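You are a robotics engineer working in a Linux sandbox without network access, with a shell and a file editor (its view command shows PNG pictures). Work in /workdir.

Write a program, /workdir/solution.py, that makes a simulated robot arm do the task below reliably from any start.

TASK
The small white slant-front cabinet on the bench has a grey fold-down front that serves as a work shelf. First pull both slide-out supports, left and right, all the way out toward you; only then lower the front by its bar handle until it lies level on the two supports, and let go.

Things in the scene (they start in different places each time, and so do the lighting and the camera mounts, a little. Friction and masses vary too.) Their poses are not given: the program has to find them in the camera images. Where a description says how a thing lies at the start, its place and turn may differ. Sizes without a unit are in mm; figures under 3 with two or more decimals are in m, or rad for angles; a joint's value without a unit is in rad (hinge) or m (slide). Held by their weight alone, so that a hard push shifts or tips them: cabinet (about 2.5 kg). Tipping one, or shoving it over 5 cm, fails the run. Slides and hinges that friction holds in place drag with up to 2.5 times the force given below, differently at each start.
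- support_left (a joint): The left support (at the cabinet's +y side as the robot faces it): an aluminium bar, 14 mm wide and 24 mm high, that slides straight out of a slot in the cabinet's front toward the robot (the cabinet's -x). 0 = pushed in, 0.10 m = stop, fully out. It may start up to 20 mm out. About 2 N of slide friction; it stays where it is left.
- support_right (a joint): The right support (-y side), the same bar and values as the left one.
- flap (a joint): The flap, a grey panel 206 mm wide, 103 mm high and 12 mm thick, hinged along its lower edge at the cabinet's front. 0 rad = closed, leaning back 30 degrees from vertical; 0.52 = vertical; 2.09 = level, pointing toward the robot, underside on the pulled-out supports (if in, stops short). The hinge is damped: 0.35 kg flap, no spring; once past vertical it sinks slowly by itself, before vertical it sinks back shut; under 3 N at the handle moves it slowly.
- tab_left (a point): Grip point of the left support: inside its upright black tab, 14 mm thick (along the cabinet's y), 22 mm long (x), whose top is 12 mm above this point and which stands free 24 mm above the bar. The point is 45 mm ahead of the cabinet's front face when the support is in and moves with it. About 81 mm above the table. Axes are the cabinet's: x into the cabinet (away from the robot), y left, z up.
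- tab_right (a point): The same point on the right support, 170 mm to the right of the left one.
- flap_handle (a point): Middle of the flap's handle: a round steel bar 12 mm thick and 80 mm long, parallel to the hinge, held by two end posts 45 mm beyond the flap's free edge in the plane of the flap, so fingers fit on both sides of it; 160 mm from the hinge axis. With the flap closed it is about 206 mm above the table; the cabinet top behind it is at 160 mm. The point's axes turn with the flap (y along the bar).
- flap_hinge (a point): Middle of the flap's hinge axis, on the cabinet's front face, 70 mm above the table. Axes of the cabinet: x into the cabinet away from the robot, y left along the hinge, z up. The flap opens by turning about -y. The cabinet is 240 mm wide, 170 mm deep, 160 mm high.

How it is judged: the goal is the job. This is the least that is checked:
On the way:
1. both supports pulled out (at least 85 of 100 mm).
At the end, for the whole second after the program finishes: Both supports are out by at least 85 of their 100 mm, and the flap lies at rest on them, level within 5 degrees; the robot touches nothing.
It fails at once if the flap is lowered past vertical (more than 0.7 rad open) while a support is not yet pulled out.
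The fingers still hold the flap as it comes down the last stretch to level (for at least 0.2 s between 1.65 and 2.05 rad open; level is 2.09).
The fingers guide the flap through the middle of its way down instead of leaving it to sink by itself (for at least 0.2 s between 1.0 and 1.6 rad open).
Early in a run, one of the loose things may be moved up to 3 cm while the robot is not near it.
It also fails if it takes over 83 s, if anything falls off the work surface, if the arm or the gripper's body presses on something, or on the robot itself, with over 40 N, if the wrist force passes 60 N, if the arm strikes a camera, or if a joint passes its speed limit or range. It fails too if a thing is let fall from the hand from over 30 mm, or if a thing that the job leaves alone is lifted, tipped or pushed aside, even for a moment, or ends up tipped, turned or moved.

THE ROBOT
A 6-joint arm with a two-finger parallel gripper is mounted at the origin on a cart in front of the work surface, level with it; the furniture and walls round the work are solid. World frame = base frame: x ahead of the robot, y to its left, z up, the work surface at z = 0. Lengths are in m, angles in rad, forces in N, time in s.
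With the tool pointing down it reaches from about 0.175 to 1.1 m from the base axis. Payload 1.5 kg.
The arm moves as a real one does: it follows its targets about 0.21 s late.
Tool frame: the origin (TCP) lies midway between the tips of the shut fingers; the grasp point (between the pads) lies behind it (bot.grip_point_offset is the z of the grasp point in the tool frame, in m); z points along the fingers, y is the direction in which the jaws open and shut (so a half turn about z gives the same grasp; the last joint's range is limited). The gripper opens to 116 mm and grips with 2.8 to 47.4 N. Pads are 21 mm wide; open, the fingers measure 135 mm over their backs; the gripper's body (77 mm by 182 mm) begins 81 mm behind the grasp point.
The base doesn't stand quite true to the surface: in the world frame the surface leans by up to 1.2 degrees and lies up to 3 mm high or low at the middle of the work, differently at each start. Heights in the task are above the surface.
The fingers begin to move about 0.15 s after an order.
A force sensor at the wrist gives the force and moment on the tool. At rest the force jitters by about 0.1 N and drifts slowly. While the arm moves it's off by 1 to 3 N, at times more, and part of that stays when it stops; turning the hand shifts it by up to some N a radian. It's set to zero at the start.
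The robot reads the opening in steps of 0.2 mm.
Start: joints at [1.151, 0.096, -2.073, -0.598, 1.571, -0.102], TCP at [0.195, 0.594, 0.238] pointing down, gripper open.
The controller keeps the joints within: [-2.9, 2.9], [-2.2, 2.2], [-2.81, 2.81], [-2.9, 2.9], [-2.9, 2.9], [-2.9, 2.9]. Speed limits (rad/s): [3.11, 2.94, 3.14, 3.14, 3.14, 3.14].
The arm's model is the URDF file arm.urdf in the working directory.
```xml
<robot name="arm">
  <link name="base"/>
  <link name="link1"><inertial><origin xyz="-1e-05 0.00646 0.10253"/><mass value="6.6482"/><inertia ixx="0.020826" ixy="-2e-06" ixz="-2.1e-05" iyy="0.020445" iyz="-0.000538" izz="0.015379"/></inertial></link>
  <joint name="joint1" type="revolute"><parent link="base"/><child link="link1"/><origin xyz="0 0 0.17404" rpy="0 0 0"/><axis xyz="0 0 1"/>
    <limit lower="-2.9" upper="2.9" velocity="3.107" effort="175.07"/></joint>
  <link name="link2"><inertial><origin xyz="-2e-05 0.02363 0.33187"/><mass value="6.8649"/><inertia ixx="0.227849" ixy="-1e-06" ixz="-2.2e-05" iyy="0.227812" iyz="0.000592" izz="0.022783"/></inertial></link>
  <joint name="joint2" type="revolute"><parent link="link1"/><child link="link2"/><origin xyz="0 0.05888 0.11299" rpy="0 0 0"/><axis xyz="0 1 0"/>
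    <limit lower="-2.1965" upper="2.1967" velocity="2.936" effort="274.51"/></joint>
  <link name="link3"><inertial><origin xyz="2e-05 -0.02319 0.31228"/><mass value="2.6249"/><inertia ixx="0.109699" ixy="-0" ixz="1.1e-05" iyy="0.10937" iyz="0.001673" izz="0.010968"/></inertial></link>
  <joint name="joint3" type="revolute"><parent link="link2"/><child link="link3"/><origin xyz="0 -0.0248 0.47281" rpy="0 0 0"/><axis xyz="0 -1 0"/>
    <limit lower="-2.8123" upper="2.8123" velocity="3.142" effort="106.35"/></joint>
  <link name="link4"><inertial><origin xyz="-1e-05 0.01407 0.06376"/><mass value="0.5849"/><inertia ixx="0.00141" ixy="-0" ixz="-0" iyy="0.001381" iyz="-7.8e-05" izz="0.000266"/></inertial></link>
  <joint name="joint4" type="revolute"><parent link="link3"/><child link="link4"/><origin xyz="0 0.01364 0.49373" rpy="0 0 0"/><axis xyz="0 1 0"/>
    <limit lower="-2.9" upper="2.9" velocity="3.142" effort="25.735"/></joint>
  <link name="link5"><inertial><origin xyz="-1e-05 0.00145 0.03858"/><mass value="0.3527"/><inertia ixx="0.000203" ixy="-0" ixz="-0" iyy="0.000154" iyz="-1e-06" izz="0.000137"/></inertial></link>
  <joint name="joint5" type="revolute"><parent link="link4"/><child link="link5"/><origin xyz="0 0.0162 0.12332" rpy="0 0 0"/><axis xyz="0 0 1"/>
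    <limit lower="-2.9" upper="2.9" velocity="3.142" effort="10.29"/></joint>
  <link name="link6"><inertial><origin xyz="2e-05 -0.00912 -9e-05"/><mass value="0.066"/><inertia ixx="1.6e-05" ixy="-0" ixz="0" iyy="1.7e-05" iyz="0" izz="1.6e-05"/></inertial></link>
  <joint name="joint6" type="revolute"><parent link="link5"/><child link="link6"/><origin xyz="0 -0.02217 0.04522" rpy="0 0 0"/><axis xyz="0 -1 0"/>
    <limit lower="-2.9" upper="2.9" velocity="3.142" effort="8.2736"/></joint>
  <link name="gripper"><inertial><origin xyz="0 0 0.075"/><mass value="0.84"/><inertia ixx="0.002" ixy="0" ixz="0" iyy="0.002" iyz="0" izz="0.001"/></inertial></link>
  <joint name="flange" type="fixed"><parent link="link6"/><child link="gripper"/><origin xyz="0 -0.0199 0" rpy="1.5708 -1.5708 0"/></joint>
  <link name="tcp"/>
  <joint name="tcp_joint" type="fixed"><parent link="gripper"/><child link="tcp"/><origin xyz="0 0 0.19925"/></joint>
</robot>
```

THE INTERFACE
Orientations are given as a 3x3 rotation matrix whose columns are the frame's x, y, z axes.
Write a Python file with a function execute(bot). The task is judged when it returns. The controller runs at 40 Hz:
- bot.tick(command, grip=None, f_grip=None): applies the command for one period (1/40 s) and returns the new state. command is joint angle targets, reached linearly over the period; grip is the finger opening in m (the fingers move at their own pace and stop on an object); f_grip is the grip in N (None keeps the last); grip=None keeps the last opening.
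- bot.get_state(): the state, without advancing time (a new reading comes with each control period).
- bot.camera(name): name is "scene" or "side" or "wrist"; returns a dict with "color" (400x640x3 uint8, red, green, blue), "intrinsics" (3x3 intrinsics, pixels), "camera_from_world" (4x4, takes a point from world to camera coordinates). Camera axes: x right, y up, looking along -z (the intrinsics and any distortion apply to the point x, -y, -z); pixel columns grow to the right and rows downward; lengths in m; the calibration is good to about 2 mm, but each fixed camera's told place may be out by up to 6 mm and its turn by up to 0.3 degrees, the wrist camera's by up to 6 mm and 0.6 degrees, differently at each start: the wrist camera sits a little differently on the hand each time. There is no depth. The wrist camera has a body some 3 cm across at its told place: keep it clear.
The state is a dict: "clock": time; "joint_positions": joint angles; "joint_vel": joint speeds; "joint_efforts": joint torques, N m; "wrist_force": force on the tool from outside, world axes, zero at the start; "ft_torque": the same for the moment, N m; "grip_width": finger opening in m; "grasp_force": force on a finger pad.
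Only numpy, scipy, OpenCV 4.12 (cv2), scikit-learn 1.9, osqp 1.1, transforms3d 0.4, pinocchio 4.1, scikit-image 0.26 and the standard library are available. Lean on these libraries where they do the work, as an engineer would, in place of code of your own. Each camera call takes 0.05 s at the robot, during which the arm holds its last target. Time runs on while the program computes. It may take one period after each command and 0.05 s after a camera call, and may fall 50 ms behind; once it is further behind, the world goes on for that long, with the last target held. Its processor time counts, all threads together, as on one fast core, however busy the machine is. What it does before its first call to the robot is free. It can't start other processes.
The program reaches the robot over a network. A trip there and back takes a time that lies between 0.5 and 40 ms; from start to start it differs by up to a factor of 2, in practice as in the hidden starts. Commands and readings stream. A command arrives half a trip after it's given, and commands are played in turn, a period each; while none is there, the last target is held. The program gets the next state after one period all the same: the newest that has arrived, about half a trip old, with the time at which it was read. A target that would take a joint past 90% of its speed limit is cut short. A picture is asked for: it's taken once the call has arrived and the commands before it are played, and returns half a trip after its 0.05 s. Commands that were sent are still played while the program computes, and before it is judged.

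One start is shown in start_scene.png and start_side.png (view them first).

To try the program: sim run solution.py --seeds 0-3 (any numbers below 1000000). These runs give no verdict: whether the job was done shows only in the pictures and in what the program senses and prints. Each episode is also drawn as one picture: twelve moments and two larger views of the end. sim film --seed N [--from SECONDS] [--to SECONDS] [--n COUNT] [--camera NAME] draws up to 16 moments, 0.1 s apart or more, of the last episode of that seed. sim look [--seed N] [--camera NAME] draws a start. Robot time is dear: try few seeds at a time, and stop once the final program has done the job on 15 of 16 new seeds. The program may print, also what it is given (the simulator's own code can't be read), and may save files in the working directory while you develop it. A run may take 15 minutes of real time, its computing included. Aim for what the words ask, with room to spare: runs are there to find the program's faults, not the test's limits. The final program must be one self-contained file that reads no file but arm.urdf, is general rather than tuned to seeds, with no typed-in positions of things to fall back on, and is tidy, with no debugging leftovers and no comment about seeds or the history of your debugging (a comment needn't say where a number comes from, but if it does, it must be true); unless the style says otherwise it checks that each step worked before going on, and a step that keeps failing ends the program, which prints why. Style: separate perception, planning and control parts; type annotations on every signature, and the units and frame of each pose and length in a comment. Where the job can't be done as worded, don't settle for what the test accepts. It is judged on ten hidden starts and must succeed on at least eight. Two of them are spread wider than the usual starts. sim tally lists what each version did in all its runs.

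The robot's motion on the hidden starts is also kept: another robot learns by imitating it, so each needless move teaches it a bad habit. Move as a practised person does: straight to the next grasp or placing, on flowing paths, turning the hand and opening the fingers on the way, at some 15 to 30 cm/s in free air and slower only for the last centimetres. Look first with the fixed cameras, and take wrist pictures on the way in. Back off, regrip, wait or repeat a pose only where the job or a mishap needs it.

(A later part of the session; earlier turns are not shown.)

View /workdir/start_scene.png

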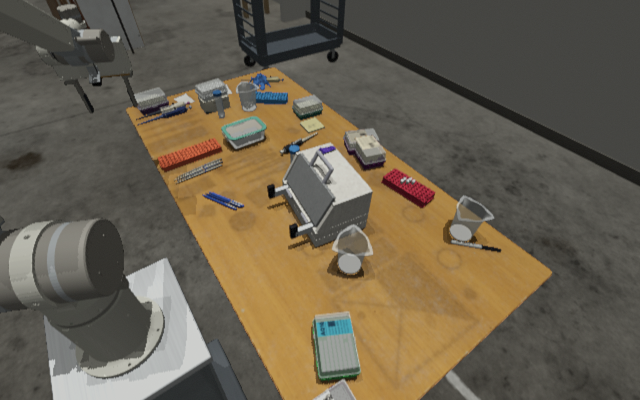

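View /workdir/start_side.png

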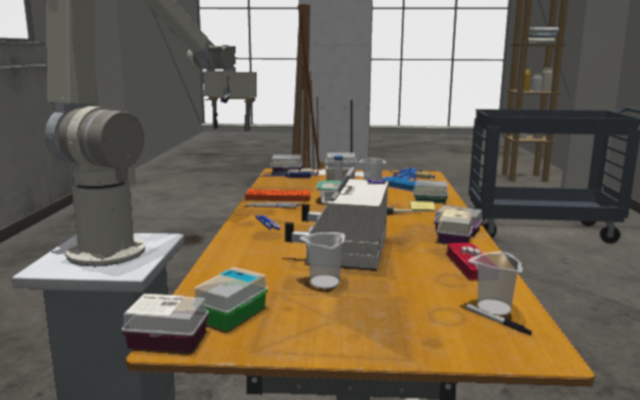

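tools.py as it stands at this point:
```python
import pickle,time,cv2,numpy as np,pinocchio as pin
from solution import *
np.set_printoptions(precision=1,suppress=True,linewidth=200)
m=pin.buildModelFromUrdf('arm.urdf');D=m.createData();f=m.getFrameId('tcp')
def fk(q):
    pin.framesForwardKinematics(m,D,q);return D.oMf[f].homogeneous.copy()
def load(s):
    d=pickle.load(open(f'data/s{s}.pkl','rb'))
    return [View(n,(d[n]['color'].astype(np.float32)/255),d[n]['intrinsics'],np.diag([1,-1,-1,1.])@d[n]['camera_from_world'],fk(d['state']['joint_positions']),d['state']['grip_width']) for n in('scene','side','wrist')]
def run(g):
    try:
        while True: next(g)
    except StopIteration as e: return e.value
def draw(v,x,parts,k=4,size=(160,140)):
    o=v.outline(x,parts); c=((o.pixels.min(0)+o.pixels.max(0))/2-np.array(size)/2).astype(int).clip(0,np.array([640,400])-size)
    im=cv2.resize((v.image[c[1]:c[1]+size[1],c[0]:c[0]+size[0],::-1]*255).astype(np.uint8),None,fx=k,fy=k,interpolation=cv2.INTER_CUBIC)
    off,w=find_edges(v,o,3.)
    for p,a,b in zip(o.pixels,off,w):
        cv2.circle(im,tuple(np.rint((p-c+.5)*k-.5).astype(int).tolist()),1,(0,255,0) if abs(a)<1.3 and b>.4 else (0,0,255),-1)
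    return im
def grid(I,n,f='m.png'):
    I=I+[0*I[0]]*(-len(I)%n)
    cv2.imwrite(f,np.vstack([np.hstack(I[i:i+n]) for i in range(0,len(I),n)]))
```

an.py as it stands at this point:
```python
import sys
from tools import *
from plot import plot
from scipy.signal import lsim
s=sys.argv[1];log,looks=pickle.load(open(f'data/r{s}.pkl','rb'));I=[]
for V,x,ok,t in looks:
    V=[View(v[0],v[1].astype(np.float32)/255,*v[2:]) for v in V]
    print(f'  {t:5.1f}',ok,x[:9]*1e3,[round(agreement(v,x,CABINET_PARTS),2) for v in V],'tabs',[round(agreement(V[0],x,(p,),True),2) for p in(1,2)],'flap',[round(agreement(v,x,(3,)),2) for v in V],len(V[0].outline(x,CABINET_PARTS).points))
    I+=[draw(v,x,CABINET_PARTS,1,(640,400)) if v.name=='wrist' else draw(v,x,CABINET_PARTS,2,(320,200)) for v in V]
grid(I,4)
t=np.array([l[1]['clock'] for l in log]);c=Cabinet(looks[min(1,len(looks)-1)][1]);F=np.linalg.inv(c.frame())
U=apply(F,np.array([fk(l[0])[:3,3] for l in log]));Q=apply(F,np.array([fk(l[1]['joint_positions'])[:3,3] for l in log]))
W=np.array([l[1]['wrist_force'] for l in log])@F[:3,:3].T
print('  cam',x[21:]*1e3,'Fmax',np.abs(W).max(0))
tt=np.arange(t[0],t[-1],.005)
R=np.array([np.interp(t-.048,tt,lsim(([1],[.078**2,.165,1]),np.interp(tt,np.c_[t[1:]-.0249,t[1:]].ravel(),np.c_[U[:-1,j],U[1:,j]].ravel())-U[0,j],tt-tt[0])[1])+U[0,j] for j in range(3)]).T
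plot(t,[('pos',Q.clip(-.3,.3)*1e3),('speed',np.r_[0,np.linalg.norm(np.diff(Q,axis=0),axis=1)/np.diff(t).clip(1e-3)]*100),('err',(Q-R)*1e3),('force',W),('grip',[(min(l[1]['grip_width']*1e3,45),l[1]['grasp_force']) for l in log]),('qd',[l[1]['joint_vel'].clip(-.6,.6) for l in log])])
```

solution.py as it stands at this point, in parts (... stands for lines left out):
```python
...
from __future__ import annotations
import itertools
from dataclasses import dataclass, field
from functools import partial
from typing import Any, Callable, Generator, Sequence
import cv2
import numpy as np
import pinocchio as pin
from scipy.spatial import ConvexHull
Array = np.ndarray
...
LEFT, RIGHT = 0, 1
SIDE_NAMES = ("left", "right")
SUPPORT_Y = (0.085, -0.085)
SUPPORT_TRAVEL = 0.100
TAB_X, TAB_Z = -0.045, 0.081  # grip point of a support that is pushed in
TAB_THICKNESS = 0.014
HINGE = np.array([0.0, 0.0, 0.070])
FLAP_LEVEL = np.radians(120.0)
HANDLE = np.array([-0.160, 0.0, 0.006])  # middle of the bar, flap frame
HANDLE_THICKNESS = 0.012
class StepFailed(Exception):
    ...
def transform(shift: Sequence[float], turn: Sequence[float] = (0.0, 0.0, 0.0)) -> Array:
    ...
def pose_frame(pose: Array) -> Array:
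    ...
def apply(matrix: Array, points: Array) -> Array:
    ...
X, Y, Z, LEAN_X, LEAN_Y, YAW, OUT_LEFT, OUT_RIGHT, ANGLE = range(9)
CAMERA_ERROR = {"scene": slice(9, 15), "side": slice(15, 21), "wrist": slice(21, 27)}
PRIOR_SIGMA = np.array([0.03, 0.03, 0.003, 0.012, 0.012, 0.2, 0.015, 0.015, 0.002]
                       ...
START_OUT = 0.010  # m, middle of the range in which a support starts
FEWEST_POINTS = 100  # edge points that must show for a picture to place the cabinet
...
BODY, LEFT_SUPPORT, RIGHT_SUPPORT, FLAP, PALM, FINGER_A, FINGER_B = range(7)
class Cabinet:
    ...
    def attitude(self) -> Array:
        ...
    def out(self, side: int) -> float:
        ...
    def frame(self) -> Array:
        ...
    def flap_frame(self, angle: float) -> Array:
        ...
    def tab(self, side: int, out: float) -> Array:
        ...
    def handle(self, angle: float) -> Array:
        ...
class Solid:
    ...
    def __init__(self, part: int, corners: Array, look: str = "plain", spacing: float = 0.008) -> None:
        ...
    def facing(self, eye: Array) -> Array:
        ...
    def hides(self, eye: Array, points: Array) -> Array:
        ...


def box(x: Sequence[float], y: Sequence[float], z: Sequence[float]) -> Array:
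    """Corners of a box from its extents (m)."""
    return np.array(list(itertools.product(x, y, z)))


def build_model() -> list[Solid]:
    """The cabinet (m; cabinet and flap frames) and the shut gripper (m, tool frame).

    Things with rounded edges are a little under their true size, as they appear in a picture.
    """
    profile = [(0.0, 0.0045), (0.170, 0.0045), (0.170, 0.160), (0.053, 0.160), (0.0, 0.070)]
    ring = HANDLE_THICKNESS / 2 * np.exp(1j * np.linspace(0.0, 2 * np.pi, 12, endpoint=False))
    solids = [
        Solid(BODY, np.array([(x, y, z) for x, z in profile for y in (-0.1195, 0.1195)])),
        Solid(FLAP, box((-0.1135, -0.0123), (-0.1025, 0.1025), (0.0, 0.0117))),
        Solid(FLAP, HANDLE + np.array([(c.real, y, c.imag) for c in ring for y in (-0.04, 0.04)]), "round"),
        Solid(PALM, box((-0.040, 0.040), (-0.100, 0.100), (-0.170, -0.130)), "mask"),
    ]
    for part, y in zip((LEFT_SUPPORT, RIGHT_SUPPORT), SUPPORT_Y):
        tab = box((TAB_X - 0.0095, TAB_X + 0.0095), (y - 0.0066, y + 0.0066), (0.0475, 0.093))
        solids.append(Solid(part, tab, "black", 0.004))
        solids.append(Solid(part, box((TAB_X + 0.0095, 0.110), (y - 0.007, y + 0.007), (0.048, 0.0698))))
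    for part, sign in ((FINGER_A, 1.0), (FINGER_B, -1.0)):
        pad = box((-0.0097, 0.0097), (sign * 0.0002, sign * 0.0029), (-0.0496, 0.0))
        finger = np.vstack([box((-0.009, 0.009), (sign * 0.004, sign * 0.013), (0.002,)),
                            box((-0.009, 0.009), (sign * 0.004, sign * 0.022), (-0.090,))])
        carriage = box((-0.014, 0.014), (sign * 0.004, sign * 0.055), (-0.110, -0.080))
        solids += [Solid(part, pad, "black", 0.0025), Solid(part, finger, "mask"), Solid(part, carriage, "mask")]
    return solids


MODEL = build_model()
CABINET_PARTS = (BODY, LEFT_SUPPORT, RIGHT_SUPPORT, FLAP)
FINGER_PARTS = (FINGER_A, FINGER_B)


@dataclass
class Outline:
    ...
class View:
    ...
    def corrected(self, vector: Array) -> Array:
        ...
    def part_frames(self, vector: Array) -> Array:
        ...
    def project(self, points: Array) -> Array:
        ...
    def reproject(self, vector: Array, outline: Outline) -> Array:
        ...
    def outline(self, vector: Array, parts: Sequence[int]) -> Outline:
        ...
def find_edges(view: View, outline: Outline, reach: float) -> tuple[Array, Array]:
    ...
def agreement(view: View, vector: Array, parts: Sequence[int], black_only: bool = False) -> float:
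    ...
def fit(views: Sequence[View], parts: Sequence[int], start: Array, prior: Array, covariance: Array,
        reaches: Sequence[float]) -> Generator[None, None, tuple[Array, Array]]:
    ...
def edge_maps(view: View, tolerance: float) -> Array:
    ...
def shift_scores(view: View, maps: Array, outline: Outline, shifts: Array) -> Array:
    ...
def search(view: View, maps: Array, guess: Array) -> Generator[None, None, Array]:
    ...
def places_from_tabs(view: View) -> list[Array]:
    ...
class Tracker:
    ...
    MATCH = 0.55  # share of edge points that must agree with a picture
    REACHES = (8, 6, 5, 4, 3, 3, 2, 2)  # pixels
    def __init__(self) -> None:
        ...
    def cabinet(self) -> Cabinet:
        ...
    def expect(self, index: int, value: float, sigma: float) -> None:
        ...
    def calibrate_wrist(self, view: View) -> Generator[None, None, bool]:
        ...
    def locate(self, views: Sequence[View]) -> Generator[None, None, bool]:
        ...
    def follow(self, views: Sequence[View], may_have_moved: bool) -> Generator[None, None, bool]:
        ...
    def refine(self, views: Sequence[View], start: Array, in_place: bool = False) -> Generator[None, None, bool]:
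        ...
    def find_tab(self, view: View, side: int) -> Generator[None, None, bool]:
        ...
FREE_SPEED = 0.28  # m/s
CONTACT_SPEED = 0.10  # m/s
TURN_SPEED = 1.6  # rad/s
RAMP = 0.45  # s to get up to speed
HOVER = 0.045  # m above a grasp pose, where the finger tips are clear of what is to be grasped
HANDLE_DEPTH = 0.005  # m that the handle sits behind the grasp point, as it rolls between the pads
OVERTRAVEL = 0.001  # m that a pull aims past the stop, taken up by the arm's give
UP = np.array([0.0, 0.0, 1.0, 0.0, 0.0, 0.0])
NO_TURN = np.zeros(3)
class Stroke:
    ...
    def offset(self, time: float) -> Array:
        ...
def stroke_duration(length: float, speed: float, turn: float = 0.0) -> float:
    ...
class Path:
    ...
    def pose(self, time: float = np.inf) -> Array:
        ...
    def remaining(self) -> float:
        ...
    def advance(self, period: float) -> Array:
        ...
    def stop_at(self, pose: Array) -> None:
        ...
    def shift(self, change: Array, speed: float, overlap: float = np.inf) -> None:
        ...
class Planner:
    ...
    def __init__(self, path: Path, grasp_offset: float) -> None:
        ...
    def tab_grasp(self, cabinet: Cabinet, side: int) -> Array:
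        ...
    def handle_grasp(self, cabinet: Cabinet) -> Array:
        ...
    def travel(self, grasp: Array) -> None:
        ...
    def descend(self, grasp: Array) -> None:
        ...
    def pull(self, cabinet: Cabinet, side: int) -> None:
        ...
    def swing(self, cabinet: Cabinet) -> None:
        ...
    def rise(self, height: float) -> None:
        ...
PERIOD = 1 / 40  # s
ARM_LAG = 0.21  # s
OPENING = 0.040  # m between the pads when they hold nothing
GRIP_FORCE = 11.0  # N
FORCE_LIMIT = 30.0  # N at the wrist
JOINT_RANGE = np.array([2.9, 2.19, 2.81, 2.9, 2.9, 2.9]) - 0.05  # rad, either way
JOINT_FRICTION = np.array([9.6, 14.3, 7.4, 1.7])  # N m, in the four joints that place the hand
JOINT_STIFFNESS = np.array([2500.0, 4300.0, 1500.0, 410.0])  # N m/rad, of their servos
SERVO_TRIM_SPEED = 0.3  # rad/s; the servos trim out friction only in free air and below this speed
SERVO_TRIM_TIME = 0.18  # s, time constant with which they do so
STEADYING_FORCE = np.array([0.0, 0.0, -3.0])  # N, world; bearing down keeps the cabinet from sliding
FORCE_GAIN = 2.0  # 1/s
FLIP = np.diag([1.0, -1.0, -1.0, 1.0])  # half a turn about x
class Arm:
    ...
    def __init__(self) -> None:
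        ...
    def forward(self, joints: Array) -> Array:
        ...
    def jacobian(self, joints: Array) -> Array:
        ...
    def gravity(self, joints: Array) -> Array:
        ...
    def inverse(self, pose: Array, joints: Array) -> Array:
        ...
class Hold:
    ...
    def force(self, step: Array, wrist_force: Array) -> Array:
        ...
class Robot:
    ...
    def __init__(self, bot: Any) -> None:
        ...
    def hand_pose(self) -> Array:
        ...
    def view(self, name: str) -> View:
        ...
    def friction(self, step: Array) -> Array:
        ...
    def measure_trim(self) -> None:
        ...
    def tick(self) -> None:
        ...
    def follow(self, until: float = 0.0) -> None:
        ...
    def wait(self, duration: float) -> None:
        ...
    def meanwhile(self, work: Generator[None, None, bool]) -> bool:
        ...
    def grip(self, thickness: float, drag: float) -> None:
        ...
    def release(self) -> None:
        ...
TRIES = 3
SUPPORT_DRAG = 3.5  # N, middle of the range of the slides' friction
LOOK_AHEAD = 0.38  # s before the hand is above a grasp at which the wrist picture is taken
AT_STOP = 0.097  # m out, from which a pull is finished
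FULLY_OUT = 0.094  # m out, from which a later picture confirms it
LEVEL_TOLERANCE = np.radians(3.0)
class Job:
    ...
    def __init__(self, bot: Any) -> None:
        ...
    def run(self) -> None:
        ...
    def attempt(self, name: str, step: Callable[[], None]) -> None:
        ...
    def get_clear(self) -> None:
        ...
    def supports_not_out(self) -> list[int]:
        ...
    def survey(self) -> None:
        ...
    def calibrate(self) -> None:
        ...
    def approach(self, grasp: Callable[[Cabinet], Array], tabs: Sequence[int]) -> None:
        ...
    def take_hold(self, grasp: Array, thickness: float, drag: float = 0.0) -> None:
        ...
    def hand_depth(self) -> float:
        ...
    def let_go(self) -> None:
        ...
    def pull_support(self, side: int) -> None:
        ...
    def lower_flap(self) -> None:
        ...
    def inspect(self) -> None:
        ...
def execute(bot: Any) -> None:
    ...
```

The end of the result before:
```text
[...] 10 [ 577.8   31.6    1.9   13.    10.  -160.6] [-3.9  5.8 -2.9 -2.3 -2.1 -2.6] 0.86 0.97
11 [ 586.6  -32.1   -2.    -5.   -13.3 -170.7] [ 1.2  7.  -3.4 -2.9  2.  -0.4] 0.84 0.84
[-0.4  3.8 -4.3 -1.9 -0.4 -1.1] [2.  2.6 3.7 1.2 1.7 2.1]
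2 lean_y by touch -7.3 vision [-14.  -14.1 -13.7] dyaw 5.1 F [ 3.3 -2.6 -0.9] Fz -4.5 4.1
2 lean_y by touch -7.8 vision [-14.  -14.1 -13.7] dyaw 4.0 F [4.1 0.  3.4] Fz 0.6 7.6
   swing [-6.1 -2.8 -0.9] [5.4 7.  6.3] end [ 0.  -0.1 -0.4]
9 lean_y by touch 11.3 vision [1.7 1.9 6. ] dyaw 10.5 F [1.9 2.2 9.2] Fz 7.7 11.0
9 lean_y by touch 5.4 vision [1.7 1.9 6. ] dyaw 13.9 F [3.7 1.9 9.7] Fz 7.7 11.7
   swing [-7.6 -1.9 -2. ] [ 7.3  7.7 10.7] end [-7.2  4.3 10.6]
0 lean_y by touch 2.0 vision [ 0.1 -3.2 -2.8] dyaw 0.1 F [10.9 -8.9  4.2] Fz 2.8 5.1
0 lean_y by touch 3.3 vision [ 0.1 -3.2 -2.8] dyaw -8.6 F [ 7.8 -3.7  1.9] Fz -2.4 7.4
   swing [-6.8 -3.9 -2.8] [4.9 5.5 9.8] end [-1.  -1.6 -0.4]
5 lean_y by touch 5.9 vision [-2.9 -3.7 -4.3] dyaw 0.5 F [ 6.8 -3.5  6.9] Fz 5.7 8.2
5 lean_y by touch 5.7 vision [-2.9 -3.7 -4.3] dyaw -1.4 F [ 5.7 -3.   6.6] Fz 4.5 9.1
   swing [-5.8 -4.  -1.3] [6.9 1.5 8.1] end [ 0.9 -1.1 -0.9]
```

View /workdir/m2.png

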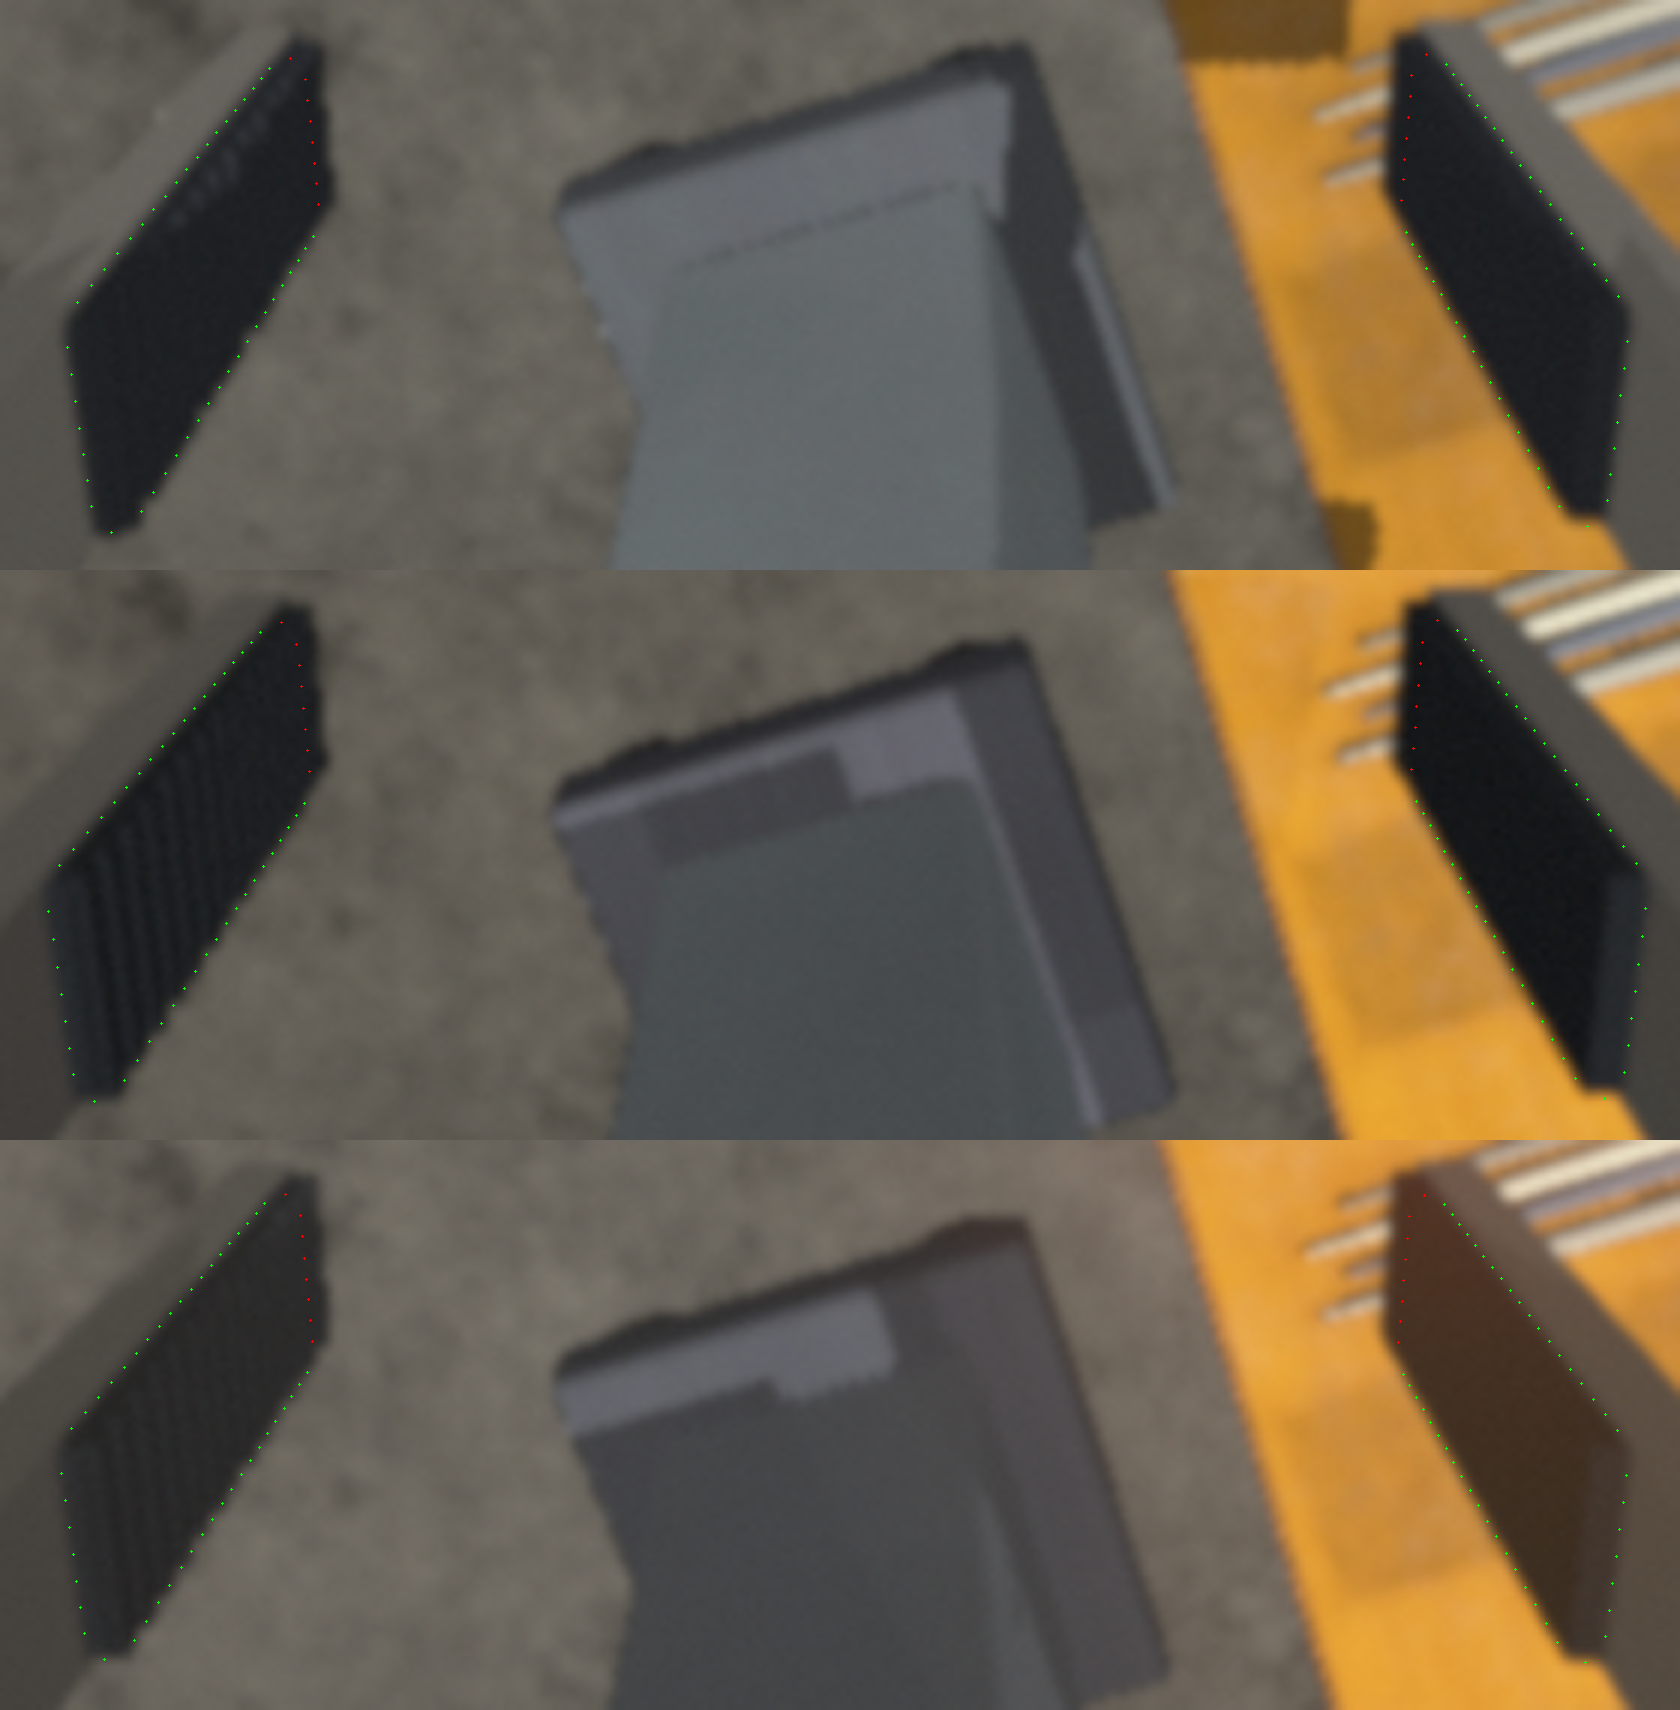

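```bash
cd /workdir; cat > t9.py <<'E'
from tools import *
import solution
src=open('solution.py').read();a=src.index('def build_model');b=src.index('MODEL = build_model()')
V=[load(s)[2] for s in range(12)]
for pl,pw,p1 in [(pl,pw,p1) for pl in(.050,.052,.054,.056) for pw in(.0097,.0102) for p1 in (.0029,.0033)]:
    exec(src[a:b].replace('0.0496',str(pl)).replace('0.0097',str(pw)).replace('0.0029',str(p1)),solution.__dict__);solution.MODEL=solution.build_model();A=[]
    for v in V:
        T=Tracker();T.vector[0]=3;p=T.vector.copy();C=T.covariance;run(T.calibrate_wrist(v));x=run(fit([v],FINGER_PARTS,T.vector,p,C,(8,6,4,3,2)))[0]
        off,w=find_edges(v,v.outline(x,FINGER_PARTS),3);A.append(np.r_[x[21:]*1e3,100*agreement(v,x,FINGER_PARTS),100*np.sqrt(np.average(off**2,weights=w))])
    print(pl,pw,p1,np.mean(A,0),A[2][:3],A[5][:3])
E
python t9.py; python an.py 0 >/dev/null
```

View /workdir/m2.png

```text
0.05 0.0097 0.0029 [-0.4  3.8 -4.1 -1.9 -0.3 -1.3 87.3 79.5] [-0.1  5.8 -0.1] [ 0.9 -2.8  1. ]
0.05 0.0097 0.0033 [-0.4  4.  -3.5 -1.7 -0.4 -0.7 86.6 85.1] [0.  6.  0.4] [ 1.1 -1.3 -4. ]
0.05 0.0102 0.0029 [-0.4  3.9 -4.  -1.8 -0.5 -0.9 84.2 88.3] [ 0.2  6.1 -0.5] [ 0.9 -2.7  1.1]
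0.05 0.0102 0.0033 [ -0.4   4.2  -3.5  -1.8  -0.4  -0.5  82.9 104.3] [ 0.1  6.5 -0.8] [ 0.9 -1.2 -3.7]
0.052 0.0097 0.0029 [-0.4  3.5 -2.7 -1.5 -0.3 -0.8 87.8 70.7] [0.  5.1 2.7] [ 1.  -2.6  0.2]
0.052 0.0097 0.0033 [-0.5  3.9 -3.  -1.4 -0.2 -1.5 90.6 62.7] [-0.   6.2 -0.2] [ 1.  -1.7 -1.9]
0.052 0.0102 0.0029 [-0.4  3.7 -3.3 -1.5 -0.2 -0.8 86.4 83.2] [-0.   5.4  1.7] [ 0.9 -1.8 -2.5]
0.052 0.0102 0.0033 [-0.5  3.9 -2.5 -1.6 -0.2 -0.9 90.8 85.1] [-0.1  5.5  2.6] [ 0.9 -1.7 -1.6]
0.054 0.0097 0.0029 [-0.4  3.3 -2.  -1.4 -0.3 -1.2 98.9 38.6] [ 0.1  5.9 -0.2] [ 1.1 -2.3 -0.9]
0.054 0.0097 0.0033 [-0.5  3.4 -1.3 -1.2 -0.2 -1.6 99.5 32.1] [0.1 6.1 0.4] [ 1.1 -2.2 -0.2]
0.054 0.0102 0.0029 [-0.5  3.4 -1.9 -1.6 -0.1 -1.1 97.4 57. ] [0.1 5.9 0.1] [ 1.  -2.2 -0.9]
0.054 0.0102 0.0033 [-0.5  3.5 -1.2 -1.6 -0.1 -1.1 97.8 67.5] [0.2 6.  0.6] [ 1.  -2.1 -0.1]
0.056 0.0097 0.0029 [-0.4  2.8 -0.4 -1.5 -0.5 -1.5 99.6 24.2] [0.2 5.5 1.2] [ 1.1 -2.8  0.6]
0.056 0.0097 0.0033 [-0.5  2.9  0.3 -1.3 -0.3 -1.5 99.6 29.6] [0.2 5.6 1.9] [ 1.  -2.7  1.3]
0.056 0.0102 0.0029 [-0.4  3.  -0.4 -1.5 -0.5 -1.4 97.4 50.7] [0.3 5.5 1.3] [ 1.1 -2.6  0.6]
0.056 0.0102 0.0033 [-0.4  3.1  0.4 -1.6 -0.3 -1.  95.7 69.7] [0.4 5.6 2. ] [ 1.  -2.5  1.4]
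```

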